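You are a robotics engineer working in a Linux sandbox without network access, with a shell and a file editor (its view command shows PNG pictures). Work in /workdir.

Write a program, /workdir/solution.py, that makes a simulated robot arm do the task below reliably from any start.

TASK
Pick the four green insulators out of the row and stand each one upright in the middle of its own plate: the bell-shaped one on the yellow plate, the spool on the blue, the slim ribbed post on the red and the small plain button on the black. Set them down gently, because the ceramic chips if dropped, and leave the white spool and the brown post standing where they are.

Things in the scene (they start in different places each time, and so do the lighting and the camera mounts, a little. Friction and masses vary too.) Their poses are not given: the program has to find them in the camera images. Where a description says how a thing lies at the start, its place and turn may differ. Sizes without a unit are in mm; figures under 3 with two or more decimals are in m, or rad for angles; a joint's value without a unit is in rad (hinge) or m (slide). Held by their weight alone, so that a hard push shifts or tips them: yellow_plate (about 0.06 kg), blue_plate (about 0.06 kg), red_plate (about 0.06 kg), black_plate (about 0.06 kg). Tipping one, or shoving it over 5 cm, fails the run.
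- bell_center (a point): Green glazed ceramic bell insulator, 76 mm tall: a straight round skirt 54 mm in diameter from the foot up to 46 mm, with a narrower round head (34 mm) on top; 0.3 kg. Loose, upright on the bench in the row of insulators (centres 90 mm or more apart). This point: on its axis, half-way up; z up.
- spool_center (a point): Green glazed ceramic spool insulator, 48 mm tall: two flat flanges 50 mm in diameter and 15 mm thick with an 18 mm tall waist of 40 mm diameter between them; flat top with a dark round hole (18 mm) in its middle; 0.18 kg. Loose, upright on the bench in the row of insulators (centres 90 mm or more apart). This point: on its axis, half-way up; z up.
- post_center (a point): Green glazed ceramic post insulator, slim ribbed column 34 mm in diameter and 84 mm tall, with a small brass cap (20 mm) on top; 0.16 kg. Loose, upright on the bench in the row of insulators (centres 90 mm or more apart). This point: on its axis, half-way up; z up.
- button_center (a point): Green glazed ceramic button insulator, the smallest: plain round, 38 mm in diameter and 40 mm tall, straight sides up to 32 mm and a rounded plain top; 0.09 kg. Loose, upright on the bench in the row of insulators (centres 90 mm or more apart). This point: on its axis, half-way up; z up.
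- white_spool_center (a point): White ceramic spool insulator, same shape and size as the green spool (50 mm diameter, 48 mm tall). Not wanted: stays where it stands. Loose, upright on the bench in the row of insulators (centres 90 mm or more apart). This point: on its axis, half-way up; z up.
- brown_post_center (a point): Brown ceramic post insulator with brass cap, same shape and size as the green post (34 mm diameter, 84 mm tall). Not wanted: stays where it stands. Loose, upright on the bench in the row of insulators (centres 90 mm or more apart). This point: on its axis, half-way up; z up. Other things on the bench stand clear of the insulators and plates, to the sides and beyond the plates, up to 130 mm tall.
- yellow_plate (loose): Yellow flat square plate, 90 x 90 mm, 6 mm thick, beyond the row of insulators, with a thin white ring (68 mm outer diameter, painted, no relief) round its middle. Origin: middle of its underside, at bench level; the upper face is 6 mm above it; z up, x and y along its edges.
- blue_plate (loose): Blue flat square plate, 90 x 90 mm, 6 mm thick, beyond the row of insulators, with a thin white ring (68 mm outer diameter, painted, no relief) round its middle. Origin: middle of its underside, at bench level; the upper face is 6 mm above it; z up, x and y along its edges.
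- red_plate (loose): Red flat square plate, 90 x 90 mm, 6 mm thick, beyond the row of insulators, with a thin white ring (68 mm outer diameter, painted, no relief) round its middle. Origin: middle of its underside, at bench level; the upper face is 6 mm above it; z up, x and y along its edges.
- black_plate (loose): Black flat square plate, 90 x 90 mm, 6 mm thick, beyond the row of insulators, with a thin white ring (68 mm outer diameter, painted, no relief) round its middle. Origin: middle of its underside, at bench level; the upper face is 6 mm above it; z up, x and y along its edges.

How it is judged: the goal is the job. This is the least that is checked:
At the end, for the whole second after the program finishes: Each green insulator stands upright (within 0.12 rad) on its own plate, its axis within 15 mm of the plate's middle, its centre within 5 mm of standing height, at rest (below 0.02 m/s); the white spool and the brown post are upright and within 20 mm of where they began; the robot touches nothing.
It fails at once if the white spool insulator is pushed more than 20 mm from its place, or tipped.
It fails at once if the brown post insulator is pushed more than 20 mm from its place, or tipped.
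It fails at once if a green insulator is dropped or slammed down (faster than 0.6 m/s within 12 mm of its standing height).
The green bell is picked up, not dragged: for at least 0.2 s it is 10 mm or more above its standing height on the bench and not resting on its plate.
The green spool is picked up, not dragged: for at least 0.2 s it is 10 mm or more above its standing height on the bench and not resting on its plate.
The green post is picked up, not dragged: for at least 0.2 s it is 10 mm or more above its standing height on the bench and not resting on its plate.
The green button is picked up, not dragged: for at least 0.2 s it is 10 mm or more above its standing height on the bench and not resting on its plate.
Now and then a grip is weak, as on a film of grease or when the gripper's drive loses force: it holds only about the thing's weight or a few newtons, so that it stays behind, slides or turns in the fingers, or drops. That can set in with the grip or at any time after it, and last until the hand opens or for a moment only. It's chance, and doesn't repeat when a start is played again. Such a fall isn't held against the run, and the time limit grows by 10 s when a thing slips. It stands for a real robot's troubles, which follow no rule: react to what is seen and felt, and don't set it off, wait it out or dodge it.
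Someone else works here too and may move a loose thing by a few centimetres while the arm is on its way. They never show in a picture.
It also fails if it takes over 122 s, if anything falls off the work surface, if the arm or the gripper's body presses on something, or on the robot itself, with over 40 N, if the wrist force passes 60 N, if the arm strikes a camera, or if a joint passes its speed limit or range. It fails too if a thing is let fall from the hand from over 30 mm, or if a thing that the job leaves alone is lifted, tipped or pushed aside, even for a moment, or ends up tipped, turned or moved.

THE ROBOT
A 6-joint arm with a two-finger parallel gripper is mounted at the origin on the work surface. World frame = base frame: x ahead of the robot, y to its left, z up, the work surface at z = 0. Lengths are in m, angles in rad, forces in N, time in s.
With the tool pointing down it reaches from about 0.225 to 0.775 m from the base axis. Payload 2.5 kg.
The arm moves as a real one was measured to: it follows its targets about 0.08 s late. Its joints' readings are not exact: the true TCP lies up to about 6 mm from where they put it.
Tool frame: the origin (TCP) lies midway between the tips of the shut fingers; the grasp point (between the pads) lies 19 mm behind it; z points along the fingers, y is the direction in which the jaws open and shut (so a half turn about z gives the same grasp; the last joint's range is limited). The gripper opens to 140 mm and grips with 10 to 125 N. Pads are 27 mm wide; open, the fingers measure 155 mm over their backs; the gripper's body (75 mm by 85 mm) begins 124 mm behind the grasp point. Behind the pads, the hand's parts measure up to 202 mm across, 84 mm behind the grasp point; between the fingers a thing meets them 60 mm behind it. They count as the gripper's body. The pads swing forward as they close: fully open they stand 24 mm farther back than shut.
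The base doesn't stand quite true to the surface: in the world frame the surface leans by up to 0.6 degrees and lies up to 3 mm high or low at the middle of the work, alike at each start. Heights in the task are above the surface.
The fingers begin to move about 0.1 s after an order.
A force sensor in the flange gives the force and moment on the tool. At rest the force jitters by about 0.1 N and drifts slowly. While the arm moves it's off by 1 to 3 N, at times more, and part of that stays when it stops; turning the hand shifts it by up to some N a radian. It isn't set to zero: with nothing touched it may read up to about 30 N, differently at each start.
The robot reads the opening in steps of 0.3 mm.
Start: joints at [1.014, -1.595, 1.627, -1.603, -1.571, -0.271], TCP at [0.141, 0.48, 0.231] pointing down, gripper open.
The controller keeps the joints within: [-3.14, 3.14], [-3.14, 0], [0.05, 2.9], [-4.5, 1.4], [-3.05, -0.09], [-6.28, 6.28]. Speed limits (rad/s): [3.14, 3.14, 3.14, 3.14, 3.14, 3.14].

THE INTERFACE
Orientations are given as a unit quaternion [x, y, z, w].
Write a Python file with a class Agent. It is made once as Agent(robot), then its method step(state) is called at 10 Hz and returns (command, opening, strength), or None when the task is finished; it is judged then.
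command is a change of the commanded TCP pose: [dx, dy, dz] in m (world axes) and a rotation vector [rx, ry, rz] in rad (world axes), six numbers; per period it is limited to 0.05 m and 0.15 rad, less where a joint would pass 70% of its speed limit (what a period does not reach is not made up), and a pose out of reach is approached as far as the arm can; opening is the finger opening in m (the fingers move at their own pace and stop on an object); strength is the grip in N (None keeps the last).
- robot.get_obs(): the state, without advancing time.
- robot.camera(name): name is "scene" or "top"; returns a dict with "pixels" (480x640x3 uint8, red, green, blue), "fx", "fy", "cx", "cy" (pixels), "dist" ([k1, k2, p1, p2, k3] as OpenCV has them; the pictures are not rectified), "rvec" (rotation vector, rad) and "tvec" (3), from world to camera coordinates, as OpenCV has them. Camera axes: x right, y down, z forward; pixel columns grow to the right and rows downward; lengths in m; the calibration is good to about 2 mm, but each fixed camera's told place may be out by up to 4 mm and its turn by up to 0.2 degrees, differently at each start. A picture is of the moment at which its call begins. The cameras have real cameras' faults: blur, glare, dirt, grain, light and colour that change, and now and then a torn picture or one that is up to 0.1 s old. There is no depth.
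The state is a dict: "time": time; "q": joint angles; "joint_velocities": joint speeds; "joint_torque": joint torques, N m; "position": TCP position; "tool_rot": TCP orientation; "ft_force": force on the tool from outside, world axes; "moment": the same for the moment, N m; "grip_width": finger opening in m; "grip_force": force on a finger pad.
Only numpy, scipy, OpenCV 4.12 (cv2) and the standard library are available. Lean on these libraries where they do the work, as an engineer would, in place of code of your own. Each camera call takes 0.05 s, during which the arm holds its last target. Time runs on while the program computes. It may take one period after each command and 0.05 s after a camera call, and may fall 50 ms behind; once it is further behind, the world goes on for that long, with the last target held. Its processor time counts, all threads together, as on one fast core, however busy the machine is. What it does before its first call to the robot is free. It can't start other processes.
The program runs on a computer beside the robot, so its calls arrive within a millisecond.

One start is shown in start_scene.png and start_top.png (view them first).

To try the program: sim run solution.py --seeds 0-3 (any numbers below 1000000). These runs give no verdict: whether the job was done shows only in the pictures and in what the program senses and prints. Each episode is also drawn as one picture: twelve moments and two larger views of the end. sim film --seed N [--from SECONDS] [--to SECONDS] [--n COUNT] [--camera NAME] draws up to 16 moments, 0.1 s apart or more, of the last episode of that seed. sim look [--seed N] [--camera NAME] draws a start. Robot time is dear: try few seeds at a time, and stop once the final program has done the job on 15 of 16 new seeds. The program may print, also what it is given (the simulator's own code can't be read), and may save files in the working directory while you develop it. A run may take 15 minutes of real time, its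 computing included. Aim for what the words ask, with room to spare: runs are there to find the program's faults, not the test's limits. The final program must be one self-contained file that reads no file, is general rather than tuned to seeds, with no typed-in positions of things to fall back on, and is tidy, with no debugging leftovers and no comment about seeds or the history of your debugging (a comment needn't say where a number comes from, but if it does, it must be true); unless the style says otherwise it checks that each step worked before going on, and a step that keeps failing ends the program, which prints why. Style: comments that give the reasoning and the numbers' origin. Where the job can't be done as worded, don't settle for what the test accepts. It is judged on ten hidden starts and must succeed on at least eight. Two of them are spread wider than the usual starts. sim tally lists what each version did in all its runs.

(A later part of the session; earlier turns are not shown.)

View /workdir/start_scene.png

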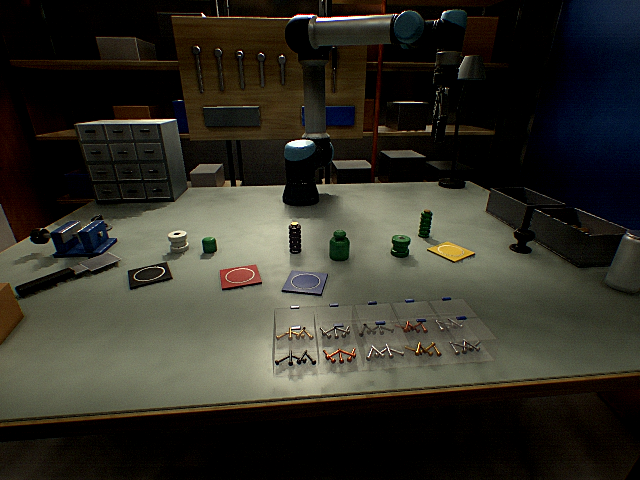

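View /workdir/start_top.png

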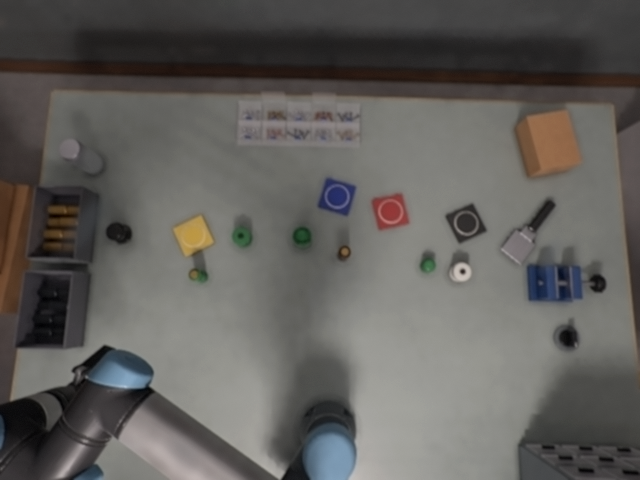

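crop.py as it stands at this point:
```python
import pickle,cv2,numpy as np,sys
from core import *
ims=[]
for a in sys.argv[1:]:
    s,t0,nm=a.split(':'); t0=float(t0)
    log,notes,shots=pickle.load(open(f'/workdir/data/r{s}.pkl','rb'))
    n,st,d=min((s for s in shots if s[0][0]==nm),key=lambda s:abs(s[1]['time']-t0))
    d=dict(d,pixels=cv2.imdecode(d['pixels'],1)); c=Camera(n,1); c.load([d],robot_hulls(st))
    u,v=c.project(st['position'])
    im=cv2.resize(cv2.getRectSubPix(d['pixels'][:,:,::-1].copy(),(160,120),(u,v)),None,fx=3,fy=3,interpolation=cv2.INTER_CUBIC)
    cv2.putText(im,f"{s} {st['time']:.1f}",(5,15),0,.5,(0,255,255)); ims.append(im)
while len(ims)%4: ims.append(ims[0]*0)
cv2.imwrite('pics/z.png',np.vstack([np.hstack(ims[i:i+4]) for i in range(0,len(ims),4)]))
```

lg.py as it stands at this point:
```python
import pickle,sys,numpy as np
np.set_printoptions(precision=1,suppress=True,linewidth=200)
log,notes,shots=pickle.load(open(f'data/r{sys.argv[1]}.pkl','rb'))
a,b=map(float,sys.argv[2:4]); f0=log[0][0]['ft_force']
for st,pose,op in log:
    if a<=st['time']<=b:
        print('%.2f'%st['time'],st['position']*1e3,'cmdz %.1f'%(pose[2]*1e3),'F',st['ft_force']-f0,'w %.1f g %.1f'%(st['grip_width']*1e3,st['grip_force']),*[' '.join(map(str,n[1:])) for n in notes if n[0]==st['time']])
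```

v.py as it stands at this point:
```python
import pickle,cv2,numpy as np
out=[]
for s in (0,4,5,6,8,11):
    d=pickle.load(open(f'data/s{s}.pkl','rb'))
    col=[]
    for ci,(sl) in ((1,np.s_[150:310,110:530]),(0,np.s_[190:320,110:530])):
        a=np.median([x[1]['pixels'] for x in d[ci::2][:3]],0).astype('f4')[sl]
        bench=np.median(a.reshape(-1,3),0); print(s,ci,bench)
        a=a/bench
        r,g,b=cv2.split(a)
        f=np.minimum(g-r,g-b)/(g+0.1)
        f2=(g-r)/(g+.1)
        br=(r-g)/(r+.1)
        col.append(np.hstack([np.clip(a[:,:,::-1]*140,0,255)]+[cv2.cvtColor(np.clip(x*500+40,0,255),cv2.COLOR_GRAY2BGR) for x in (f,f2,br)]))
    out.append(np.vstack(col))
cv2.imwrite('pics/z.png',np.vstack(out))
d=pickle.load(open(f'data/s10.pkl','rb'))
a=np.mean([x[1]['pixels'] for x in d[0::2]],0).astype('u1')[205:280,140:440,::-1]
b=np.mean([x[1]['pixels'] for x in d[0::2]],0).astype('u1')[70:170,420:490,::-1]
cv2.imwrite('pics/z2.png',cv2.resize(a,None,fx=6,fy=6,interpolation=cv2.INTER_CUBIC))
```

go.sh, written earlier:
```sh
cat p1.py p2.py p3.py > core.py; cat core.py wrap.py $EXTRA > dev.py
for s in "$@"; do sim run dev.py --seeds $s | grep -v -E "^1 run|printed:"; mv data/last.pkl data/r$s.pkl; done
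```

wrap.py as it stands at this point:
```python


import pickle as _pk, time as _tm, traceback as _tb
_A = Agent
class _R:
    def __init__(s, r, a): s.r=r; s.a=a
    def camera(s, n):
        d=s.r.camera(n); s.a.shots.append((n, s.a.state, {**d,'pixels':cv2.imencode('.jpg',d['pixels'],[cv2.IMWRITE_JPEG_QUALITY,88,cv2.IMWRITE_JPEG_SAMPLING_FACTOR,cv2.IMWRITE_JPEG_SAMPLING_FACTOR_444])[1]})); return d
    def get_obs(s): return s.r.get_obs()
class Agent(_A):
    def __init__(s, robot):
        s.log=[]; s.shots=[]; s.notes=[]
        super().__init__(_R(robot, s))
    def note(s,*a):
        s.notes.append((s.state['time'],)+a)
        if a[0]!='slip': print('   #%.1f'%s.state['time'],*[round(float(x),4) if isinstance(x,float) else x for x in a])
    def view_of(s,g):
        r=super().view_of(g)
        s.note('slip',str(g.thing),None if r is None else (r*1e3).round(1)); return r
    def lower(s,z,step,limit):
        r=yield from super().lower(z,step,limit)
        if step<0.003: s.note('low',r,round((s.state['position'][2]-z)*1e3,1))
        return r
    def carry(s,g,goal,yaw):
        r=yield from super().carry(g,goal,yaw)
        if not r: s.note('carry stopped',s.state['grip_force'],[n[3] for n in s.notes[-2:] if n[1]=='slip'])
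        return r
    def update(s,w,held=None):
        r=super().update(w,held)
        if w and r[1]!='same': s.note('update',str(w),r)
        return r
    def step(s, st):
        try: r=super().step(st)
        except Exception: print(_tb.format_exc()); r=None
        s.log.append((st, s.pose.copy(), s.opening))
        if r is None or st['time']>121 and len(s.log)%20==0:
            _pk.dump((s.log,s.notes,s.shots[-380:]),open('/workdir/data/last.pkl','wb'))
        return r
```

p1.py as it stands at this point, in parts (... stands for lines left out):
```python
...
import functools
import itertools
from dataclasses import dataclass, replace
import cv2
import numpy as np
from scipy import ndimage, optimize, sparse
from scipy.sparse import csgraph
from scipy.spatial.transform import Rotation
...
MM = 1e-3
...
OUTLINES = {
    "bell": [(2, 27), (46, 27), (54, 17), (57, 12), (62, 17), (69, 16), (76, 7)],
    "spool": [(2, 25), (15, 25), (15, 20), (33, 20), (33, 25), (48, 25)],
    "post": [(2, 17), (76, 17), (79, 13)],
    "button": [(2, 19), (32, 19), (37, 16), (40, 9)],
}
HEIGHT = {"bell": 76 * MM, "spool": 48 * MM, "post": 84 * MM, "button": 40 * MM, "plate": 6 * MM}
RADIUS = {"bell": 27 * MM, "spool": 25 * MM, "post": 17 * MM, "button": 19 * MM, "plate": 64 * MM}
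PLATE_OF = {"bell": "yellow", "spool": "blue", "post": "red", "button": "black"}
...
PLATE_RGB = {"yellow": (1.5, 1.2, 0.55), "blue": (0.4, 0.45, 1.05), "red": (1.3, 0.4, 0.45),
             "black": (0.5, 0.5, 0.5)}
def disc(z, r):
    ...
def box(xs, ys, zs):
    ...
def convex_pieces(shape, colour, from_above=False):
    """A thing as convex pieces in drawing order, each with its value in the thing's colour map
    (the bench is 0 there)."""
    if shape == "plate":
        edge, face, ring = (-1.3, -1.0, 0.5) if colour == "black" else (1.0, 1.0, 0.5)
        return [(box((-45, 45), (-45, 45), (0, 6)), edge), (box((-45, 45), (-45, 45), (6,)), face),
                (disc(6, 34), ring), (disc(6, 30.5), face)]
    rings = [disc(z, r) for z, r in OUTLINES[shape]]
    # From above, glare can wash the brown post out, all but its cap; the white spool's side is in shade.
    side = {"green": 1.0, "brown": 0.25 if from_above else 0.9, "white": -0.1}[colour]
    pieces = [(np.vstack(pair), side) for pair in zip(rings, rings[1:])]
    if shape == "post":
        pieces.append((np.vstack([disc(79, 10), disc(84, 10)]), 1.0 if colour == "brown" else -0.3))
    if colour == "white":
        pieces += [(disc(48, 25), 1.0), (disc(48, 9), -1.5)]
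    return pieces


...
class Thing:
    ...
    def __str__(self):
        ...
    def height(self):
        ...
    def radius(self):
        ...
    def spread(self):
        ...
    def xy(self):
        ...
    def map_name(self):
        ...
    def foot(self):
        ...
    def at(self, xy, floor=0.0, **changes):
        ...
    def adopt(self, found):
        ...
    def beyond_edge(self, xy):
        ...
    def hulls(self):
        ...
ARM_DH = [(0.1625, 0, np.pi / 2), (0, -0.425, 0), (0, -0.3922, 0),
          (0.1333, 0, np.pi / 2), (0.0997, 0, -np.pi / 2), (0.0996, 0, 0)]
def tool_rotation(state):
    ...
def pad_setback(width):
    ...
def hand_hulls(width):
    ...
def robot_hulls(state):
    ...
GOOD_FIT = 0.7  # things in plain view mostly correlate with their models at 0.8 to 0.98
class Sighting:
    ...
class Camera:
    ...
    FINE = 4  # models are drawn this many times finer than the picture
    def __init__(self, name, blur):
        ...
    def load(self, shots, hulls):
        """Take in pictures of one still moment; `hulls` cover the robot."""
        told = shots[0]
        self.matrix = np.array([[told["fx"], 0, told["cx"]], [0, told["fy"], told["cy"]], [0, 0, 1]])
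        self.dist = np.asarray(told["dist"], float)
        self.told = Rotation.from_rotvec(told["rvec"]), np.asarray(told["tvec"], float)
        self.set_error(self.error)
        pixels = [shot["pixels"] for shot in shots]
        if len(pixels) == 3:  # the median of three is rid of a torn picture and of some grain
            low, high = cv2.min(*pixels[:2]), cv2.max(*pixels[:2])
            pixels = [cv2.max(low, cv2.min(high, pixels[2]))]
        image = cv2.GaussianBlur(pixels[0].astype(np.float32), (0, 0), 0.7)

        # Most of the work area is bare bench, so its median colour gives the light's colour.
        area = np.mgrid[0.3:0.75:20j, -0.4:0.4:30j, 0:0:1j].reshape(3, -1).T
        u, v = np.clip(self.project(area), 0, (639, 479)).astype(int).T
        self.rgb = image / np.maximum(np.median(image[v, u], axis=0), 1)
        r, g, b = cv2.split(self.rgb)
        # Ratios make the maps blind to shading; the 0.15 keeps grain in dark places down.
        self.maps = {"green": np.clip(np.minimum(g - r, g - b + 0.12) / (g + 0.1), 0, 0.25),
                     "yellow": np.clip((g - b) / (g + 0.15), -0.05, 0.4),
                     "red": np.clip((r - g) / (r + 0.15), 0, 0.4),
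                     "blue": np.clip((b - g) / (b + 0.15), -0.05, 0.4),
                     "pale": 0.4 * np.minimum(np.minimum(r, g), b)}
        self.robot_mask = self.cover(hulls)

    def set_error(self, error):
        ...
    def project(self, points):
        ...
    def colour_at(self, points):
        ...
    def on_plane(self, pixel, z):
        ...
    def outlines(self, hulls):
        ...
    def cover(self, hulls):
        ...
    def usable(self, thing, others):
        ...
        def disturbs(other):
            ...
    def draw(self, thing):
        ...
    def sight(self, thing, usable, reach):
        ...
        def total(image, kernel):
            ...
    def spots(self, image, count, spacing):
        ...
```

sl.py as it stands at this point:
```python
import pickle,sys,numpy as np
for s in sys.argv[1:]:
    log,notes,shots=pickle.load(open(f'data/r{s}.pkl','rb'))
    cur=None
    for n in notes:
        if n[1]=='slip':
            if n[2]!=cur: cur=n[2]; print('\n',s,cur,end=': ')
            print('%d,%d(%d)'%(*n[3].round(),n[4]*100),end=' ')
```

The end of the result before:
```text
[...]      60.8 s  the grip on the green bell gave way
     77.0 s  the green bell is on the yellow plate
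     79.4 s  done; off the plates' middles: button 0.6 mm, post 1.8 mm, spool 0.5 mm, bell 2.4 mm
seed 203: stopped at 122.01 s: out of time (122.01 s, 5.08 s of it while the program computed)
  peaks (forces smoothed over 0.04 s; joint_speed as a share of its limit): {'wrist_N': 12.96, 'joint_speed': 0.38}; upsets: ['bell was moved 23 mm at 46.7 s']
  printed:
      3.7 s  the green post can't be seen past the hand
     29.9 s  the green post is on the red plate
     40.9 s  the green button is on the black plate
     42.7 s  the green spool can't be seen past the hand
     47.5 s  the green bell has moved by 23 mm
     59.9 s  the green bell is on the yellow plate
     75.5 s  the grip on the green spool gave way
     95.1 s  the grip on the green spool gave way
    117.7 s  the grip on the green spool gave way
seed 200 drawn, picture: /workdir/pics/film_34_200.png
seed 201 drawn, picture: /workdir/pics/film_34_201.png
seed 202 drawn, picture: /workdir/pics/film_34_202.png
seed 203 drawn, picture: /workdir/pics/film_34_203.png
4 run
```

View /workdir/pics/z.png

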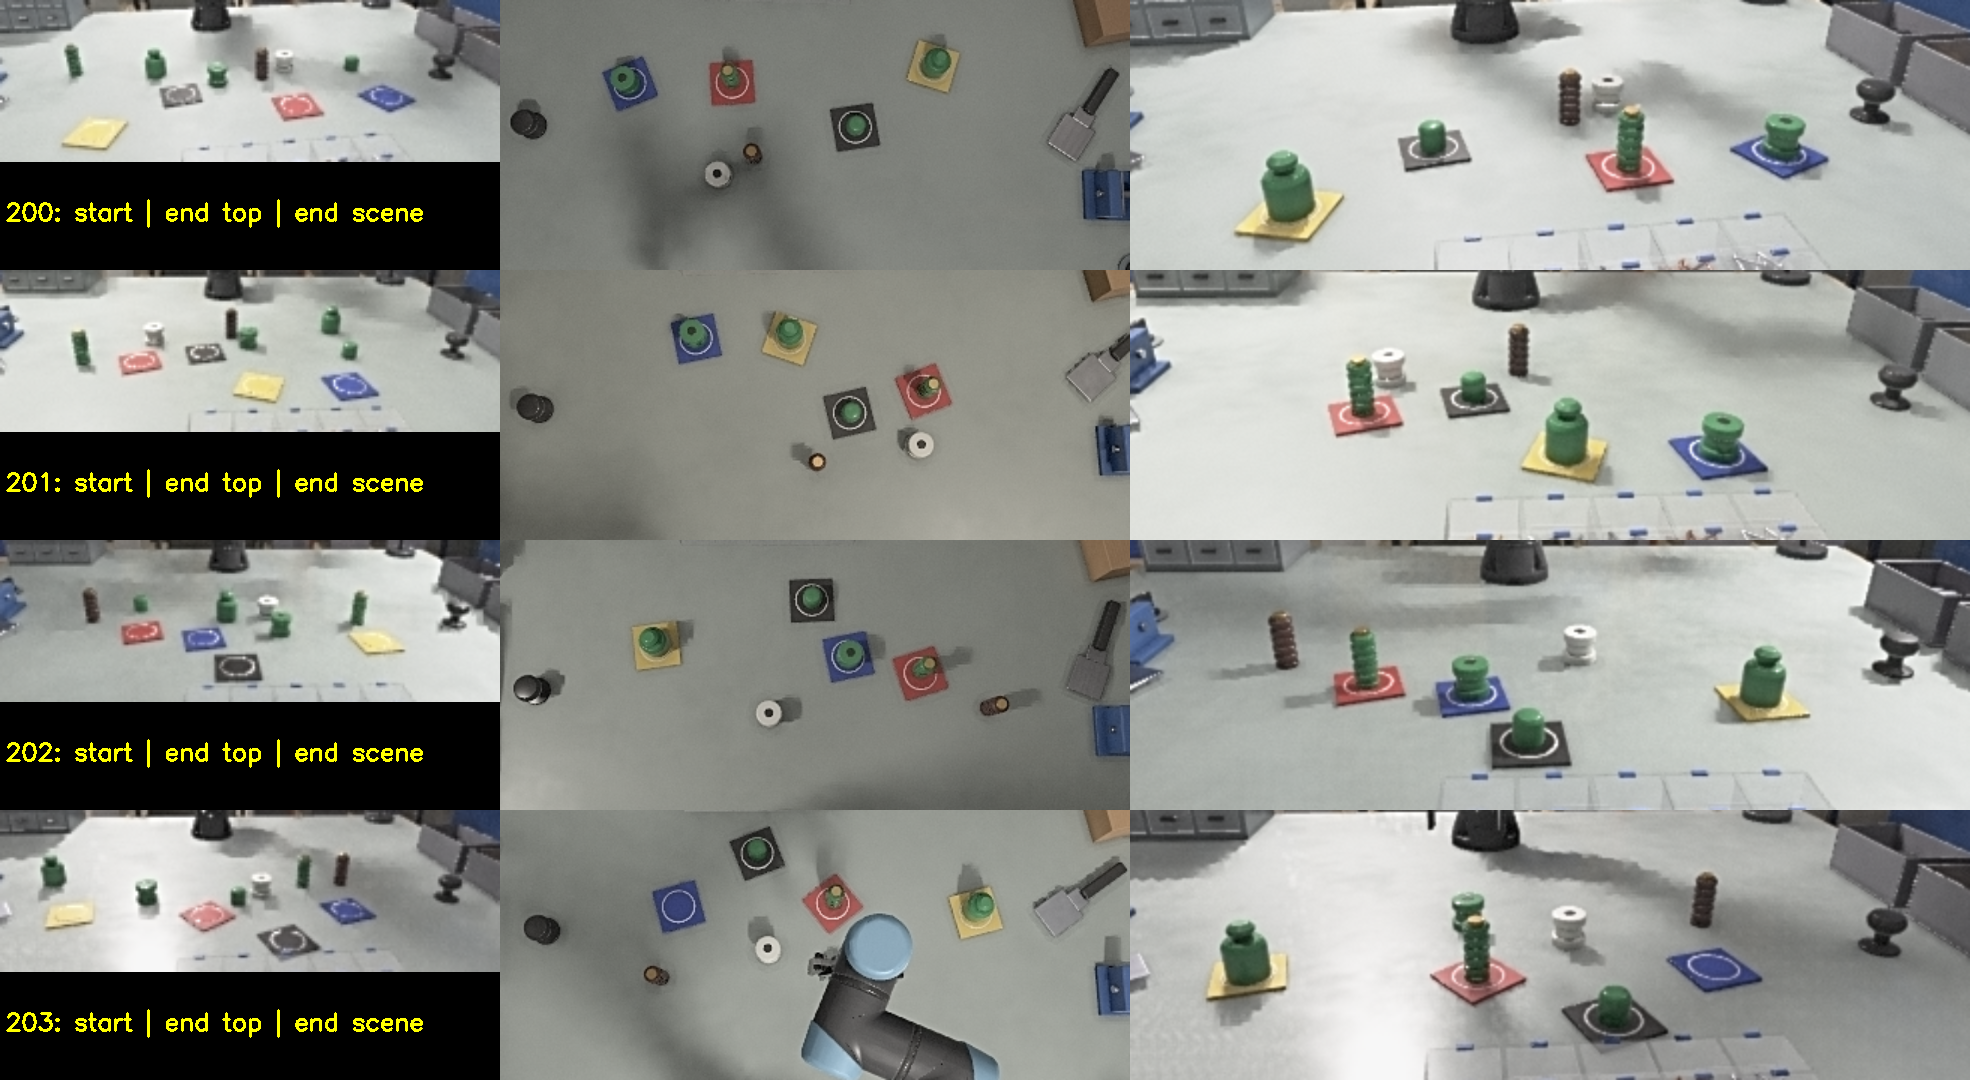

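```bash
cd /workdir; sed -i 's/r is None or st\[.time.\]>121 and len(s.log)%20==0/r is None or st["time"]>80 and s.stop/; s/        s.log=\[\]; /        s.stop=True; s.log=[]; /' wrap.py; sed -i "s|            _pk.dump(\(.*\))$|            _pk.dump(\1); r=None|; s/s.shots\[-380:\]/s.shots[-600:]/" wrap.py; tail -5 wrap.py; sed 's/>80/>19/' wrap.py > w2.py; bash go.sh 203; cat core.py w2.py > dev.py; sim run dev.py --seeds 200; mv data/last.pkl data/r200.pkl; python3 crop.py 203:3.6:s 203:3.6:t 203:42.6:s 203:62:s 203:68:s 203:72:s 203:73:s 203:74:s 200:10.8:s 200:10.8:t 200:13.6:s 200:13.6:t
```

View /workdir/pics/z.png

```text
        except Exception: print(_tb.format_exc()); r=None
        s.log.append((st, s.pose.copy(), s.opening))
        if r is None or st["time"]>80 and s.stop:
            _pk.dump((s.log,s.notes,s.shots[-600:]),open('/workdir/data/last.pkl','wb')); r=None
        return r
seed 203: ran (81.37 s, 2.62 s of it while the program computed)
  peaks (forces smoothed over 0.04 s; joint_speed as a share of its limit): {'wrist_N': 12.34, 'joint_speed': 0.4}; upsets: ['bell was moved 23 mm at 78.0 s']
       #3.5 update green post (False, 'lost')
      3.5 s  the green post can't be seen past the hand
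       #8.8 update green post (False, 'lost')
       #9.8 update green post (False, 'lost')
       #18.3 low False 0.0
       #18.4 update green post (False, 'lost')
       #23.1 low False 0.0
     24.4 s  the grip on the green post gave way
       #36.0 low False 0.1
     37.3 s  the grip on the green post gave way
       #42.1 update green post (False, 'lost')
       #43.1 update green post (False, 'lost')
       #51.6 low False -0.0
       #51.7 update green post (False, 'lost')
       #60.0 low True 8.3
     61.3 s  the green post is on the red plate
       #70.8 low True 7.9
     72.3 s  the green button is on the black plate
       #74.1 update green spool (False, 'lost')
     74.1 s  the green spool can't be seen past the hand
     78.8 s  the green bell has moved by 23 mm
       #78.8 update green bell (True, 'moved')
seed 203 drawn, picture: /workdir/pics/film_35_203.png
seed 200: ran (20.4 s, 0.85 s of it while the program computed)
  peaks (forces smoothed over 0.04 s; joint_speed as a share of its limit): {'wrist_N': 10.18, 'joint_speed': 0.37}
  printed:
       #15.2 low True 8.9
     16.6 s  the green button is on the black plate
seed 200 drawn, picture: /workdir/pics/film_36_200.png
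1 run
```

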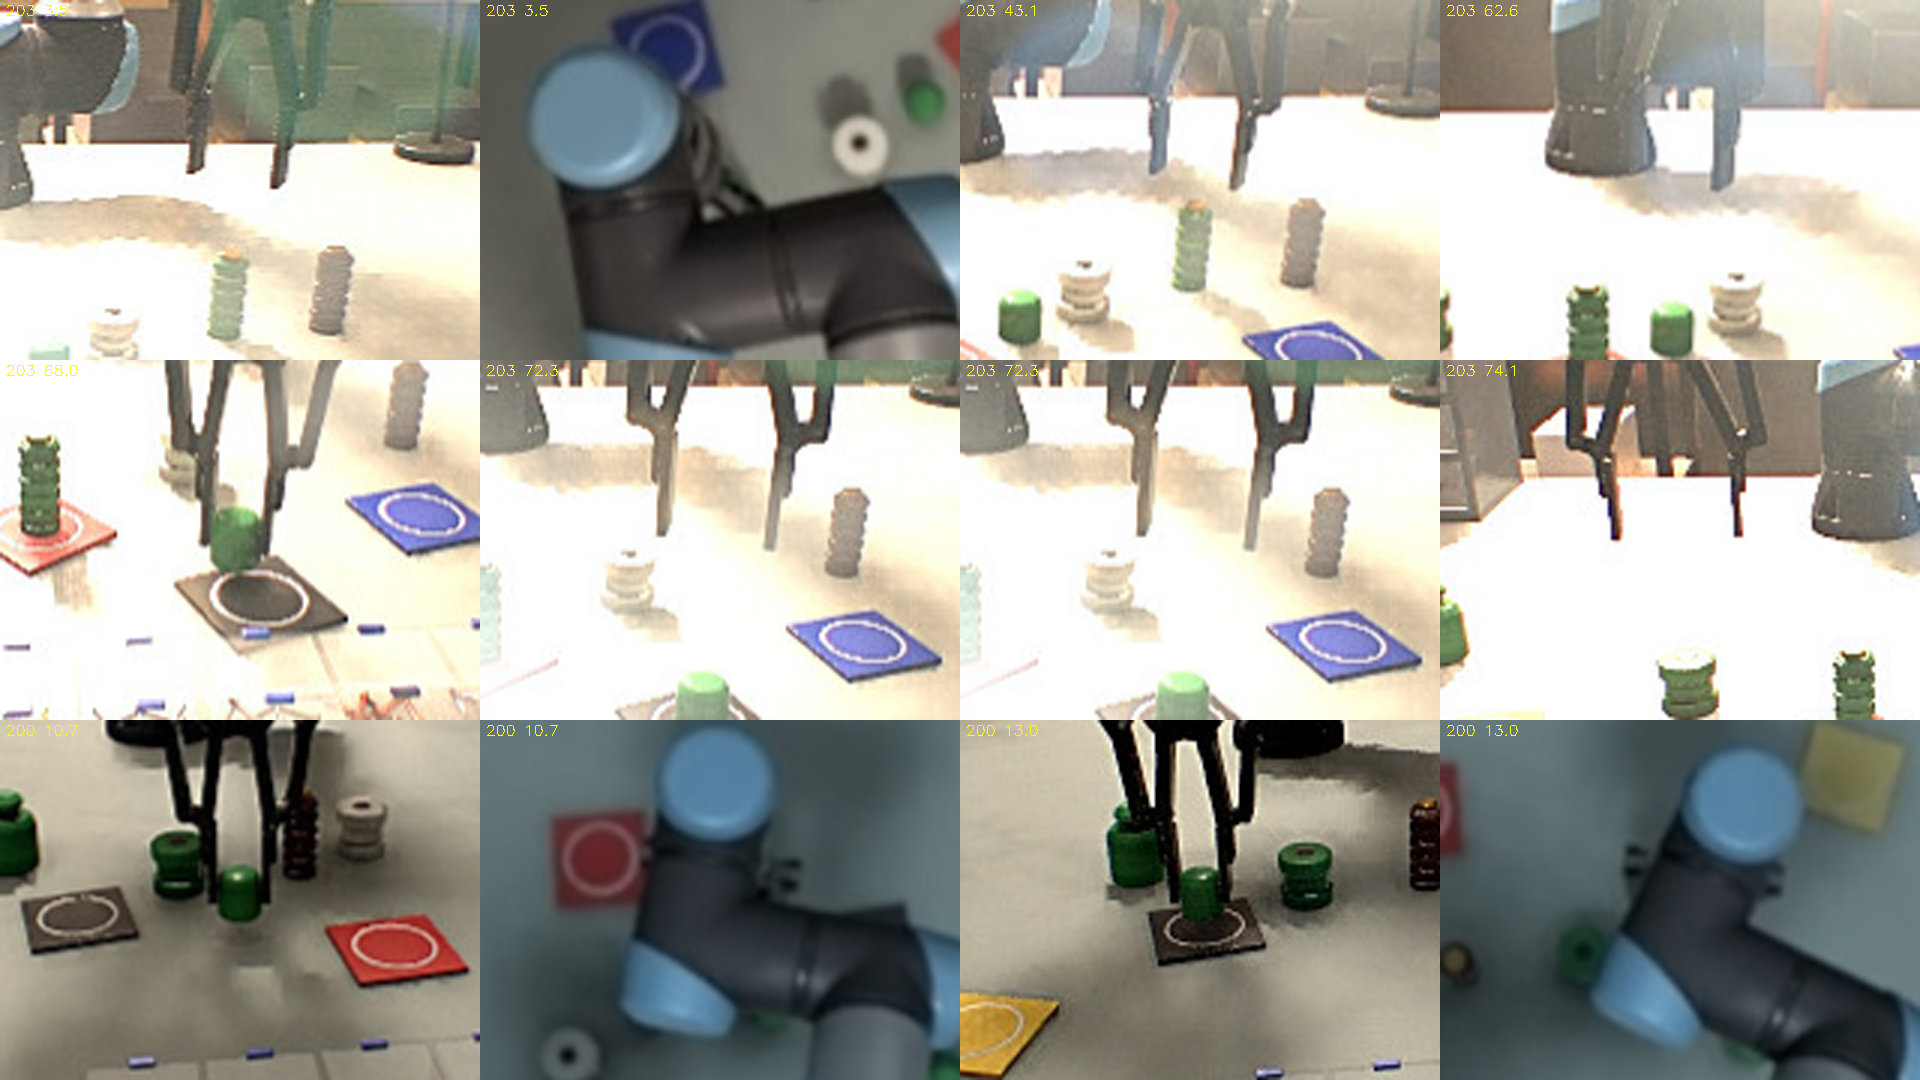

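```bash
cd /workdir; python3 lg.py 203 18.5 21 | cut -c1-170; python3 lg.py 203 31 34 | cut -c1-170; cat > v.py <<'E'
import pickle,cv2,numpy as np
from core import *
log,notes,shots=pickle.load(open('data/r203.pkl','rb'))
out=[]
for t0 in (0,3.5,19.5,32.5,56,72.3,74.1):
    n,st,d=min((s for s in shots if s[0]=='scene'),key=lambda s:abs(s[1]['time']-t0))
    d=dict(d,pixels=cv2.imdecode(d['pixels'],1)); c=Camera(n,1); c.load([d],robot_hulls(st))
    r,g,b=cv2.split(c.rgb); sl=np.s_[190:320,130:470]
    fs=[c.maps['green']*4,np.clip((g-(r+b)/2)/(g+.1),-.05,.25)*4+.2,1-np.minimum(np.minimum(r,g),b)]
    out.append(np.hstack([d['pixels'][sl][:,:,::-1]]+[cv2.cvtColor(np.clip(f[sl]*255,0,255).astype('u1'),8) for f in fs]))
cv2.imwrite('pics/z.png',cv2.resize(np.vstack(out),None,fx=1.45,fy=1.45))
E
python3 v.py
```

View /workdir/pics/z.png

```text
18.87 [447.8 221.7  28. ] cmdz 28.0 F [ 0.4  3.8 -0.2] w 70.1 g 0.0
18.97 [447.8 221.7  28. ] cmdz 28.0 F [ 0.3  4.1 -0.4] w 47.5 g 0.0
19.07 [448.  221.7  28.2] cmdz 28.0 F [0.1 2.9 1.4] w 33.1 g 24.7
19.17 [448.  221.7  28.2] cmdz 29.1 F [0.2 2.7 1.7] w 33.1 g 24.6 slip green post [-0.1 -0.4 -0.1]
19.32 [447.8 221.7  28.3] cmdz 32.4 F [ 0.4  3.1 -1.4] w 33.6 g 5.9
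19.42 [447.7 221.7  30. ] cmdz 38.0 F [ 0.7  3.1 -1.1] w 33.9 g 4.3
19.52 [447.7 221.7  33.9] cmdz 43.6 F [ 0.7  2.6 -1.8] w 33.9 g 4.0
19.62 [447.8 221.7  39.3] cmdz 46.9 F [ 1.3  3.1 -0.9] w 33.9 g 3.5
19.72 [447.8 221.7  44.2] cmdz 48.0 F [ 0.5  2.7 -0.8] w 33.9 g 3.2
19.82 [447.9 221.7  47. ] cmdz 48.0 F [ 0.4  3.1 -0.9] w 33.6 g 4.2
19.92 [447.9 221.7  47.9] cmdz 48.0 F [ 0.6  3.2 -1.5] w 33.6 g 4.2 slip green post [  0.1   0.2 -19.8] slip green post [  0.    0.1 -19.7]
20.12 [447.8 221.7  48. ] cmdz 48.0 F [ 0.6  3.  -1.1] w 33.6 g 4.3
20.22 [447.8 221.7  48. ] cmdz 48.0 F [ 0.6  3.  -1. ] w 33.6 g 4.3
20.32 [447.8 221.7  48. ] cmdz 47.8 F [ 0.8  3.1 -0.8] w 33.6 g 4.3
20.42 [447.8 221.7  48. ] cmdz 47.4 F [ 0.3  2.7 -0.3] w 33.6 g 4.3
20.52 [447.9 221.7  47.7] cmdz 46.6 F [ 0.4  2.6 -0.2] w 33.6 g 4.3
20.62 [447.8 221.7  47.2] cmdz 45.6 F [0.5 3.2 0. ] w 33.6 g 4.4
20.72 [447.8 221.7  46.3] cmdz 44.6 F [ 1.   3.1 -0.2] w 33.6 g 4.5
20.82 [447.8 221.7  45.4] cmdz 43.7 F [ 0.6  3.  -0.1] w 33.6 g 4.6
20.92 [447.9 221.7  44.5] cmdz 42.7 F [0.2 2.9 0.2] w 33.6 g 4.7
31.07 [445.3 219.5  45.1] cmdz 33.1 F [ 0.8  3.7 -0.5] w 70.1 g 0.0
31.17 [445.2 219.5  37.9] cmdz 29.3 F [ 0.9  3.8 -0.2] w 70.1 g 0.0
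31.27 [445.2 219.5  32.3] cmdz 28.0 F [ 0.6  3.2 -0.9] w 70.1 g 0.0
31.37 [445.2 219.5  29.1] cmdz 28.0 F [0.5 2.6 0. ] w 70.1 g 0.0
31.47 [445.2 219.5  28. ] cmdz 28.0 F [-0.2  3.2 -0.1] w 70.1 g 0.0
31.57 [445.3 219.5  28. ] cmdz 28.0 F [-0.2  3.2 -0.1] w 70.1 g 0.0
31.77 [445.3 219.5  28. ] cmdz 28.0 F [-0.3  3.4  0. ] w 70.1 g 0.0
31.87 [445.3 219.5  28. ] cmdz 28.0 F [-0.2  3.4  0.1] w 47.5 g 0.0
31.97 [445.5 219.5  28.2] cmdz 28.0 F [0.3 3.  2.4] w 33.1 g 24.7
32.07 [445.5 219.5  28.2] cmdz 29.1 F [0.3 3.1 2.8] w 33.1 g 24.7 slip green post [-0.3 -0.9 -0.4]
32.22 [445.2 219.5  28.3] cmdz 32.4 F [ 0.1  3.  -1.6] w 33.6 g 10.9
32.32 [445.1 219.5  30. ] cmdz 38.0 F [ 1.5  4.1 -1.7] w 33.6 g 10.1
32.42 [445.1 219.5  33.8] cmdz 43.6 F [ 1.1  2.2 -0.9] w 33.6 g 9.3
32.52 [445.2 219.5  39.3] cmdz 46.9 F [-0.8  2.3 -1.2] w 33.6 g 8.3
32.62 [445.3 219.5  44.2] cmdz 48.0 F [-0.1  3.2 -1.8] w 33.6 g 7.4
32.72 [445.3 219.5  47. ] cmdz 48.0 F [ 0.4  2.9 -1.1] w 33.4 g 10.1
32.82 [445.3 219.5  47.9] cmdz 48.0 F [ 1.3  3.6 -1. ] w 33.4 g 10.1 slip green post [ -0.1  -0.2 -19.2] slip green post [ -0.   -0.1 -18.8]
33.02 [445.3 219.5  48. ] cmdz 48.0 F [ 0.8  3.5 -1.3] w 33.4 g 10.2
33.12 [445.3 219.5  47.9] cmdz 48.0 F [ 1.   3.5 -1.1] w 33.4 g 10.2
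33.22 [445.3 219.5  48. ] cmdz 47.8 F [ 0.9  3.3 -1.3] w 33.4 g 10.2
33.32 [445.3 219.5  47.9] cmdz 47.4 F [ 0.6  3.  -0.1] w 33.4 g 10.2
33.42 [445.3 219.5  47.7] cmdz 46.6 F [0.5 2.6 0.7] w 33.4 g 10.3
33.52 [445.3 219.5  47.2] cmdz 45.6 F [1.3 2.4 0.6] w 33.4 g 10.5
33.62 [445.3 219.5  46.3] cmdz 44.6 F [1.1 2.3 0.7] w 33.4 g 10.6
33.72 [445.3 219.5  45.4] cmdz 43.7 F [-0.4  2.   0.1] w 33.4 g 10.9
33.82 [445.3 219.5  44.4] cmdz 42.7 F [-0.7  1.7  0.6] w 33.4 g 11.1
33.92 [445.3 219.5  43.5] cmdz 41.8 F [-0.7  1.8  0.5] w 33.4 g 11.3
```

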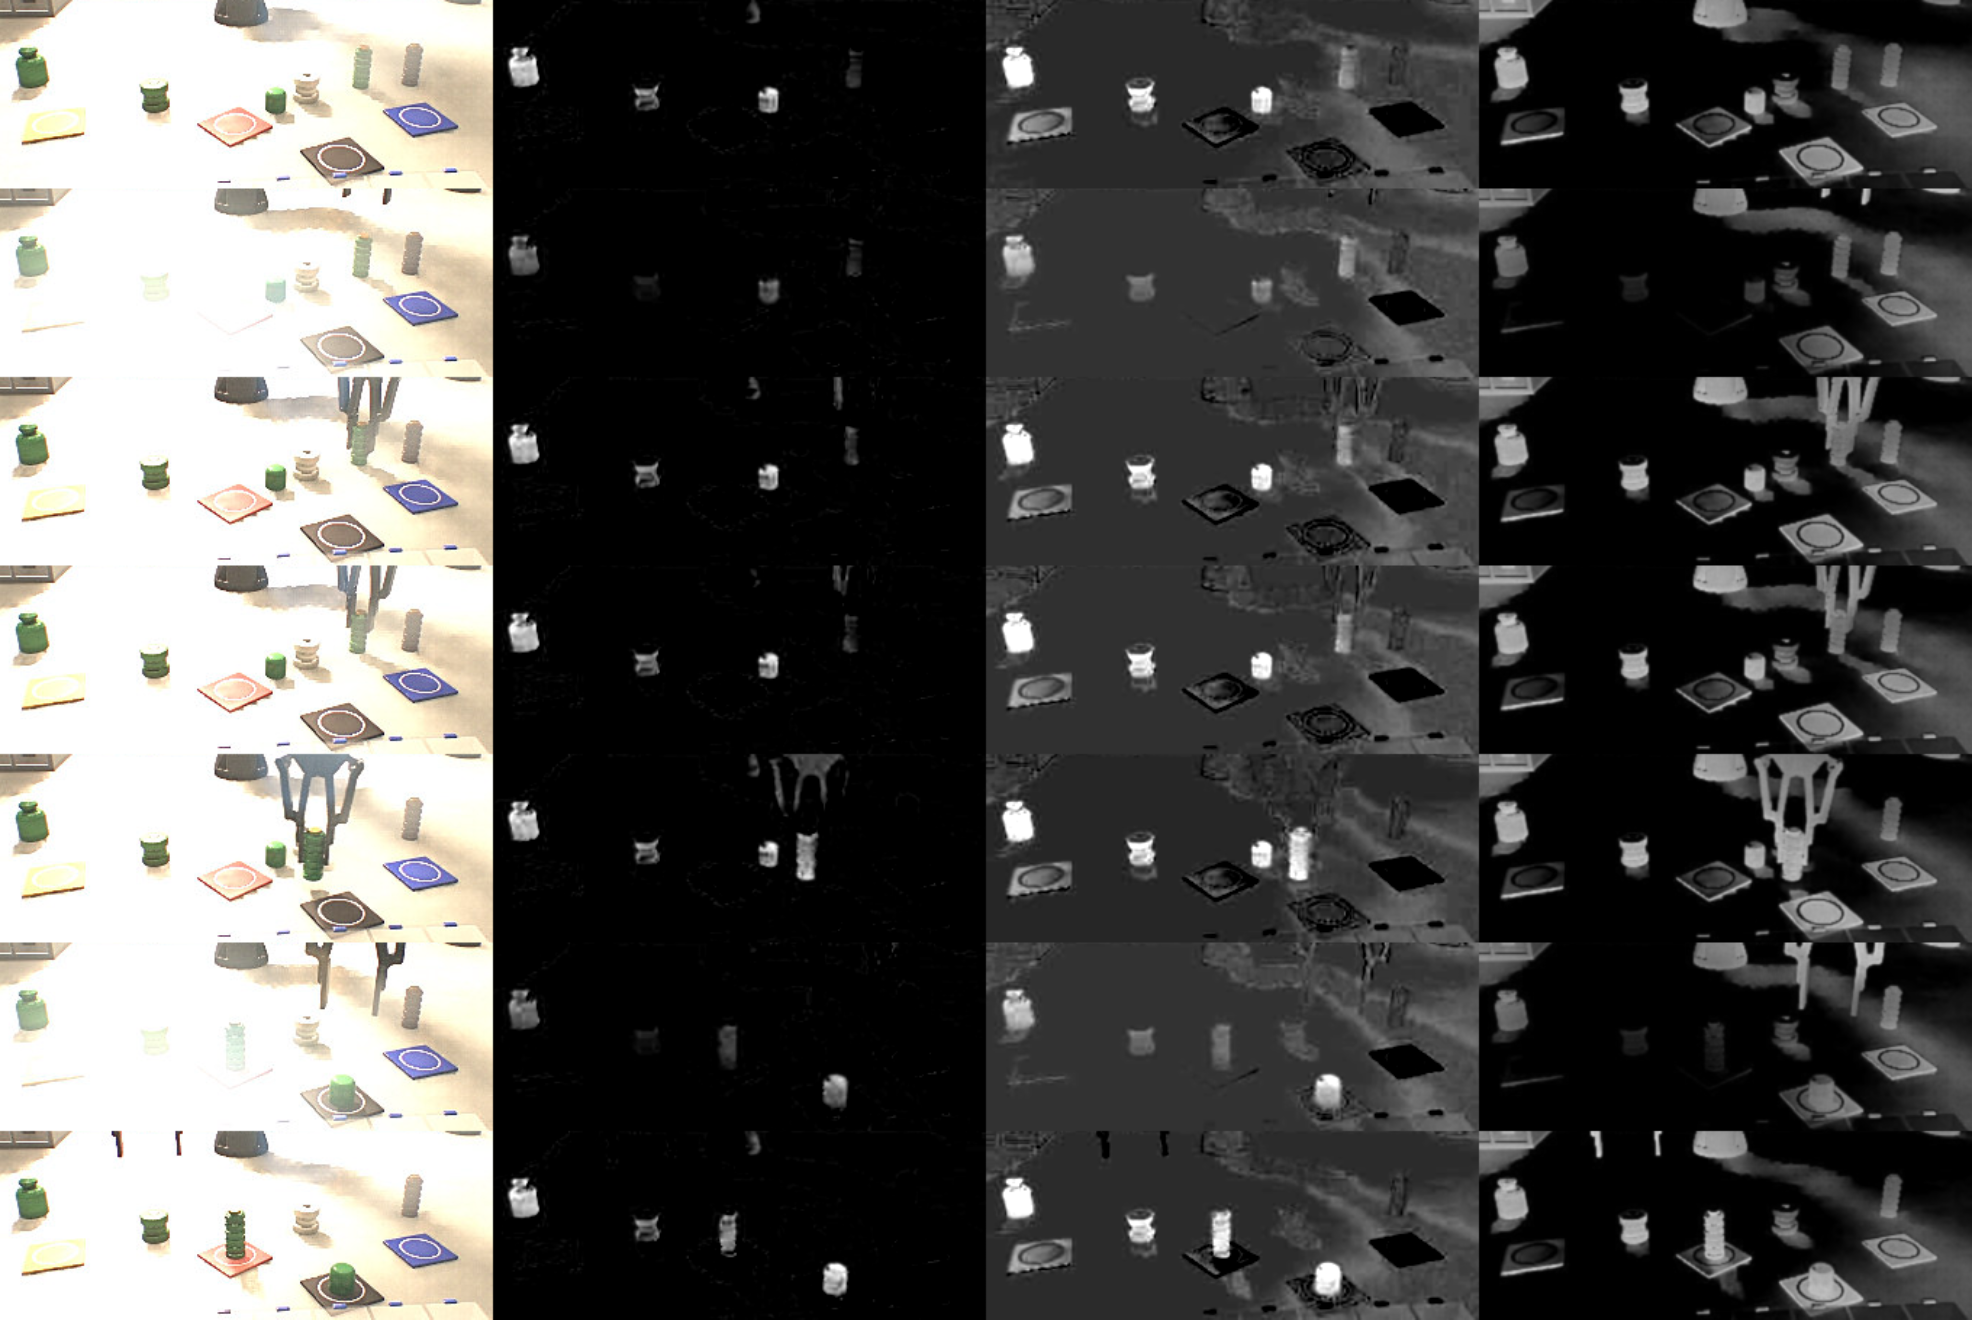

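```bash
cd /workdir; cp core.py old.py; python3 - <<'E'
def sub(s,a,b):
    assert s.count(a)==1,(s.count(a),a); return s.replace(a,b)
a=open('p1.py').read()
a=sub(a,'''        self.maps = {"green": np.clip(np.minimum(g - r, g - b + 0.12) / (g + 0.1), 0, 0.25),''','''        # Green is set against the mean of red and blue, which cancels the tint of a veil of glare;
        # the second term shuts out yellow.
        self.maps = {"green": np.clip(np.minimum(g - (r + b) / 2, 2 * (g - r) + KY) / (g + 0.1), 0, 0.25),''')
a=sub(a,"the 0.15 keeps grain in dark places down","the small addends keep grain in dark places down")
a=sub(a,'''        pieces += [(disc(48, 25), 1.0), (disc(48, 9), -1.5)]
''','''        pieces += [(disc(48, 25), 1.0), (disc(48, 9), -1.5)]
    elif shape == "spool":  # from the side, its flat top is green or a white glint; half-way fits both
        pieces.append((disc(48, 25), 1.0 if from_above else KT))
''')
a=sub(a,"MM = 1e-3\n","MM = 1e-3\nimport os;KY=float(os.environ.get('KY',.1));KT=float(os.environ.get('KT',.55))\n")
open('p1.py','w').write(a)
E
cat p1.py p2.py p3.py > core.py
cat > t3.py <<'E'
import pickle,sys,importlib
m=importlib.import_module(sys.argv[1]); globals().update(vars(m))
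np.set_printoptions(precision=2,suppress=True,linewidth=200)
def dec(s): return dict(s[2],pixels=cv2.imdecode(s[2]['pixels'],1))
def start(s):
    log,notes,shots=pickle.load(open(f'data/r{s}.pkl','rb'))
    w=World()
    for c in w.cameras: c.load([dec(x) for x in shots if x[0]==c.name][:3],robot_hulls(shots[0][1]))
    return w,w.survey(),shots
w,ms,shots=start(203)
for name,T in (('green spool',81),('green post',18),('green button',64),('green bell',77)):
    th=w.things[name]; v=[]
    for s in shots[6::2]:
        if s[0]=='scene' and s[1]['time']<T:
            w.scene.load([dec(s)],robot_hulls(s[1])); p=w.things['green post']; old=p.pos
            if s[1]['time']>56: p.pos=p.at(w.things['red plate'].xy,.006).pos
            x=w.sightings(th,.035,cameras=[w.scene]).get(w.scene); p.pos=old
            if x: v.append([x.fit,*(x.pixel-w.scene.project(th.pos))])
    v=np.array(v); print(name,len(v),'fit',np.percentile(v[:,0],[0,10,50]),'du',np.percentile(v[:,1],[5,50,95]),'dv',np.percentile(v[:,2],[5,50,95]))
for s in (2,5,8,10,11,12,7):
    w,ms,shots=start(s)
    if ms: continue
    for c in w.cameras: c.load([dec(x) for x in shots if x[0]==c.name][-3:],robot_hulls(shots[-1][1]))
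    for sh,col in PLATE_OF.items(): t=w.things['green '+sh]; t.pos=t.at(w.things[col+' plate'].xy,.006).pos
    o=f'{s} '
    for sh in PLATE_OF:
        t=w.things['green '+sh]; x=w.sightings(t,.012)
        if len(x)==2: o+=f'| {sh} {x[w.top].fit:.2f} {x[w.scene].fit:.2f} '+str(((w.scene.on_plane(x[w.scene].pixel,t.pos[2])-w.top.on_plane(x[w.top].pixel,t.pos[2]))*1e3).round(0))
    print(o)
E
python3 t3.py old; for k in 0.1 0.04; do echo KY $k; KY=$k python3 t3.py core; KY=$k python3 t.py | grep -o -E "\('green.*|\['.*'\]"; done
```

```text
green spool 62 fit [0.42 0.56 0.58] du [-1.05 -0.89 -0.79] dv [0.41 0.73 2.06]
green post 4 fit [0.63 0.64 0.65] du [0.75 0.8  1.01] dv [0.37 0.49 0.63]
green button 39 fit [0.62 0.83 0.87] du [-0.16 -0.06  0.34] dv [-0.18 -0.03  8.9 ]
green bell 58 fit [0.83 0.85 0.86] du [-0.31 -0.26 -0.18] dv [-0.46 -0.38 -0.31]
2 | bell 0.90 0.96 [-4. -0.]| spool 0.94 0.93 [0. 2.]| post 0.61 0.94 [-6.  2.]| button 0.80 0.95 [ 5. -0.]
5 | bell 0.90 0.96 [-3.  1.]| spool 0.93 0.92 [-0.  1.]| post 0.68 0.92 [-4.  3.]| button 0.93 0.95 [1. 2.]
8 | bell 0.94 0.96 [-5.  2.]| spool 0.96 0.93 [-4. -2.]| post 0.64 0.84 [-6.  2.]| button 0.82 0.94 [ 4. -0.]
10 | bell 0.92 0.97 [-5. -0.]| spool 0.94 0.92 [1. 0.]| post 0.60 0.83 [-5. -1.]| button 0.89 0.93 [ 4. -0.]
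11 | bell 0.87 0.94 [-2.  0.]| spool 0.95 0.86 [-0.  0.]| post 0.50 0.90 [-8.  1.]| button 0.94 0.97 [-2. -1.]
12 | bell 0.90 0.94 [-4.  1.]| spool 0.93 0.94 [-2. -2.]| post 0.51 0.93 [-6.  1.]| button 0.97 0.96 [ 1. -3.]
7 | bell 0.87 0.96 [-6.  3.]| spool 0.96 0.95 [1. 3.]| post 0.07 0.95 [-8.  0.]| button 0.90 0.94 [ 6. -0.]
KY 0.1
green spool 62 fit [0.78 0.79 0.82] du [-0.27 -0.16  0.02] dv [-0.34 -0.24  0.09]
green post 4 fit [0.86 0.86 0.86] du [-0.54 -0.44 -0.38] dv [-0.12 -0.09  0.07]
green button 39 fit [0.71 0.85 0.93] du [-0.16 -0.01  0.36] dv [0.02 0.11 9.02]
green bell 58 fit [0.87 0.88 0.89] du [0.01 0.06 0.17] dv [-0.33 -0.26 -0.21]
2 | bell 0.96 0.96 [-1. -1.]| spool 0.95 0.91 [-2.  2.]| post 0.74 0.94 [-5.  3.]| button 0.81 0.94 [ 7. -0.]
5 | bell 0.96 0.95 [-0.  1.]| spool 0.95 0.89 [-3.  1.]| post 0.79 0.94 [-4.  3.]| button 0.95 0.94 [ 0. -1.]
8 | bell 0.93 0.96 [-3.  0.]| spool 0.98 0.89 [-6. -1.]| post 0.76 0.85 [-5.  3.]| button 0.83 0.94 [4. 1.]
10 | bell 0.96 0.96 [-3.  0.]| spool 0.95 0.89 [-2.  0.]| post 0.73 0.84 [-6. -2.]| button 0.92 0.95 [ 5. -0.]
11 | bell 0.97 0.94 [-0.  0.]| spool 0.94 0.87 [-4. -1.]| post 0.69 0.87 [-9.  1.]| button 0.94 0.97 [-1.  0.]
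12 | bell 0.97 0.93 [-1. -0.]| spool 0.94 0.90 [-5. -2.]| post 0.67 0.94 [-6. -0.]| button 0.97 0.96 [ 1. -3.]
7 | bell 0.95 0.96 [-4.  1.]| spool 0.97 0.91 [-2.  1.]| post 0.38 0.95 [-8. -1.]| button 0.91 0.94 [7. 0.]
('green bell', 'scene') fit [0.87 0.89 0.9  0.97] med [-0.81  0.02] std [0.7  0.33] max [2.36 0.8 ]
('green bell', 'top') fit [0.93 0.93 0.97 0.99] med [ 0.26 -0.18] std [0.11 0.25] max [0.46 0.54]
('green button', 'scene') fit [0.95 0.97 0.97 0.98] med [ 0.67 -0.04] std [1.23 0.92] max [2.43 1.84]
('green button', 'top') fit [0.98 0.98 0.98 0.98] med [-0.09 -0.14] std [0.15 0.25] max [0.33 0.43]
('green post', 'scene') fit [0.84 0.86 0.91 0.94] med [-2.1   0.27] std [1.57 0.84] max [5.88 1.8 ]
('green post', 'top') fit [0.88 0.91 0.92 0.93] med [0.44 0.19] std [0.67 0.34] max [1.39 1.  ]
('green spool', 'scene') fit [0.84 0.88 0.9  0.92] med [-0.36  0.15] std [0.95 0.6 ] max [2.98 1.15]
('green spool', 'top') fit [0.97 0.97 0.97 0.98] med [0.06 0.07] std [0.16 0.44] max [0.42 1.23]
KY 0.04
green spool 62 fit [0.76 0.78 0.8 ] du [-0.49 -0.35 -0.03] dv [-0.56 -0.43  0.11]
green post 4 fit [0.86 0.86 0.87] du [-0.27 -0.26  0.15] dv [0.01 0.21 0.41]
green button 39 fit [0.68 0.85 0.93] du [-0.15 -0.01  0.33] dv [-0.03  0.05  8.96]
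green bell 58 fit [0.85 0.87 0.87] du [-0.04  0.02  0.13] dv [-0.38 -0.3  -0.22]
2 | bell 0.94 0.96 [-2. -1.]| spool 0.95 0.91 [-3.  2.]| post 0.69 0.93 [-5.  2.]| button 0.81 0.94 [ 6. -0.]
5 | bell 0.95 0.95 [-1.  1.]| spool 0.95 0.89 [-3.  1.]| post 0.76 0.93 [-4.  3.]| button 0.95 0.94 [ 0. -0.]
8 | bell 0.94 0.96 [-4.  1.]| spool 0.98 0.89 [-6. -1.]| post 0.72 0.84 [-5.  3.]| button 0.83 0.94 [4. 1.]
10 | bell 0.96 0.95 [-3.  0.]| spool 0.95 0.89 [-2.  0.]| post 0.69 0.83 [-5. -2.]| button 0.92 0.95 [4. 0.]
11 | bell 0.95 0.94 [-0.  0.]| spool 0.94 0.87 [-4. -1.]| post 0.61 0.87 [-8.  1.]| button 0.94 0.97 [-1.  1.]
12 | bell 0.94 0.93 [-1. -0.]| spool 0.94 0.90 [-5. -2.]| post 0.61 0.94 [-5. -0.]| button 0.97 0.96 [ 1. -3.]
7 | bell 0.93 0.96 [-4.  2.]| spool 0.97 0.91 [-1.  1.]| post 0.27 0.95 [-8. -0.]| button 0.91 0.94 [7. 0.]
('green bell', 'scene') fit [0.87 0.89 0.89 0.97] med [-0.8  -0.07] std [0.71 0.33] max [2.45 0.79]
('green bell', 'top') fit [0.93 0.93 0.97 0.99] med [ 0.24 -0.13] std [0.1  0.22] max [0.49 0.47]
('green button', 'scene') fit [0.94 0.97 0.97 0.98] med [ 0.61 -0.14] std [1.21 0.9 ] max [2.23 1.83]
('green button', 'top') fit [0.98 0.98 0.98 0.98] med [-0.12 -0.16] std [0.13 0.22] max [0.3  0.46]
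('green post', 'scene') fit [0.83 0.84 0.91 0.94] med [-1.26 -0.33] std [1.41 1.01] max [4.98 2.49]
('green post', 'top') fit [0.83 0.84 0.88 0.92] med [ 0.33 -0.03] std [0.45 0.66] max [1.1  1.32]
('green spool', 'scene') fit [0.84 0.88 0.89 0.92] med [-0.37  0.13] std [1.   0.64] max [3.18 1.11]
('green spool', 'top') fit [0.97 0.97 0.97 0.98] med [0.07 0.07] std [0.14 0.48] max [0.42 1.23]
```

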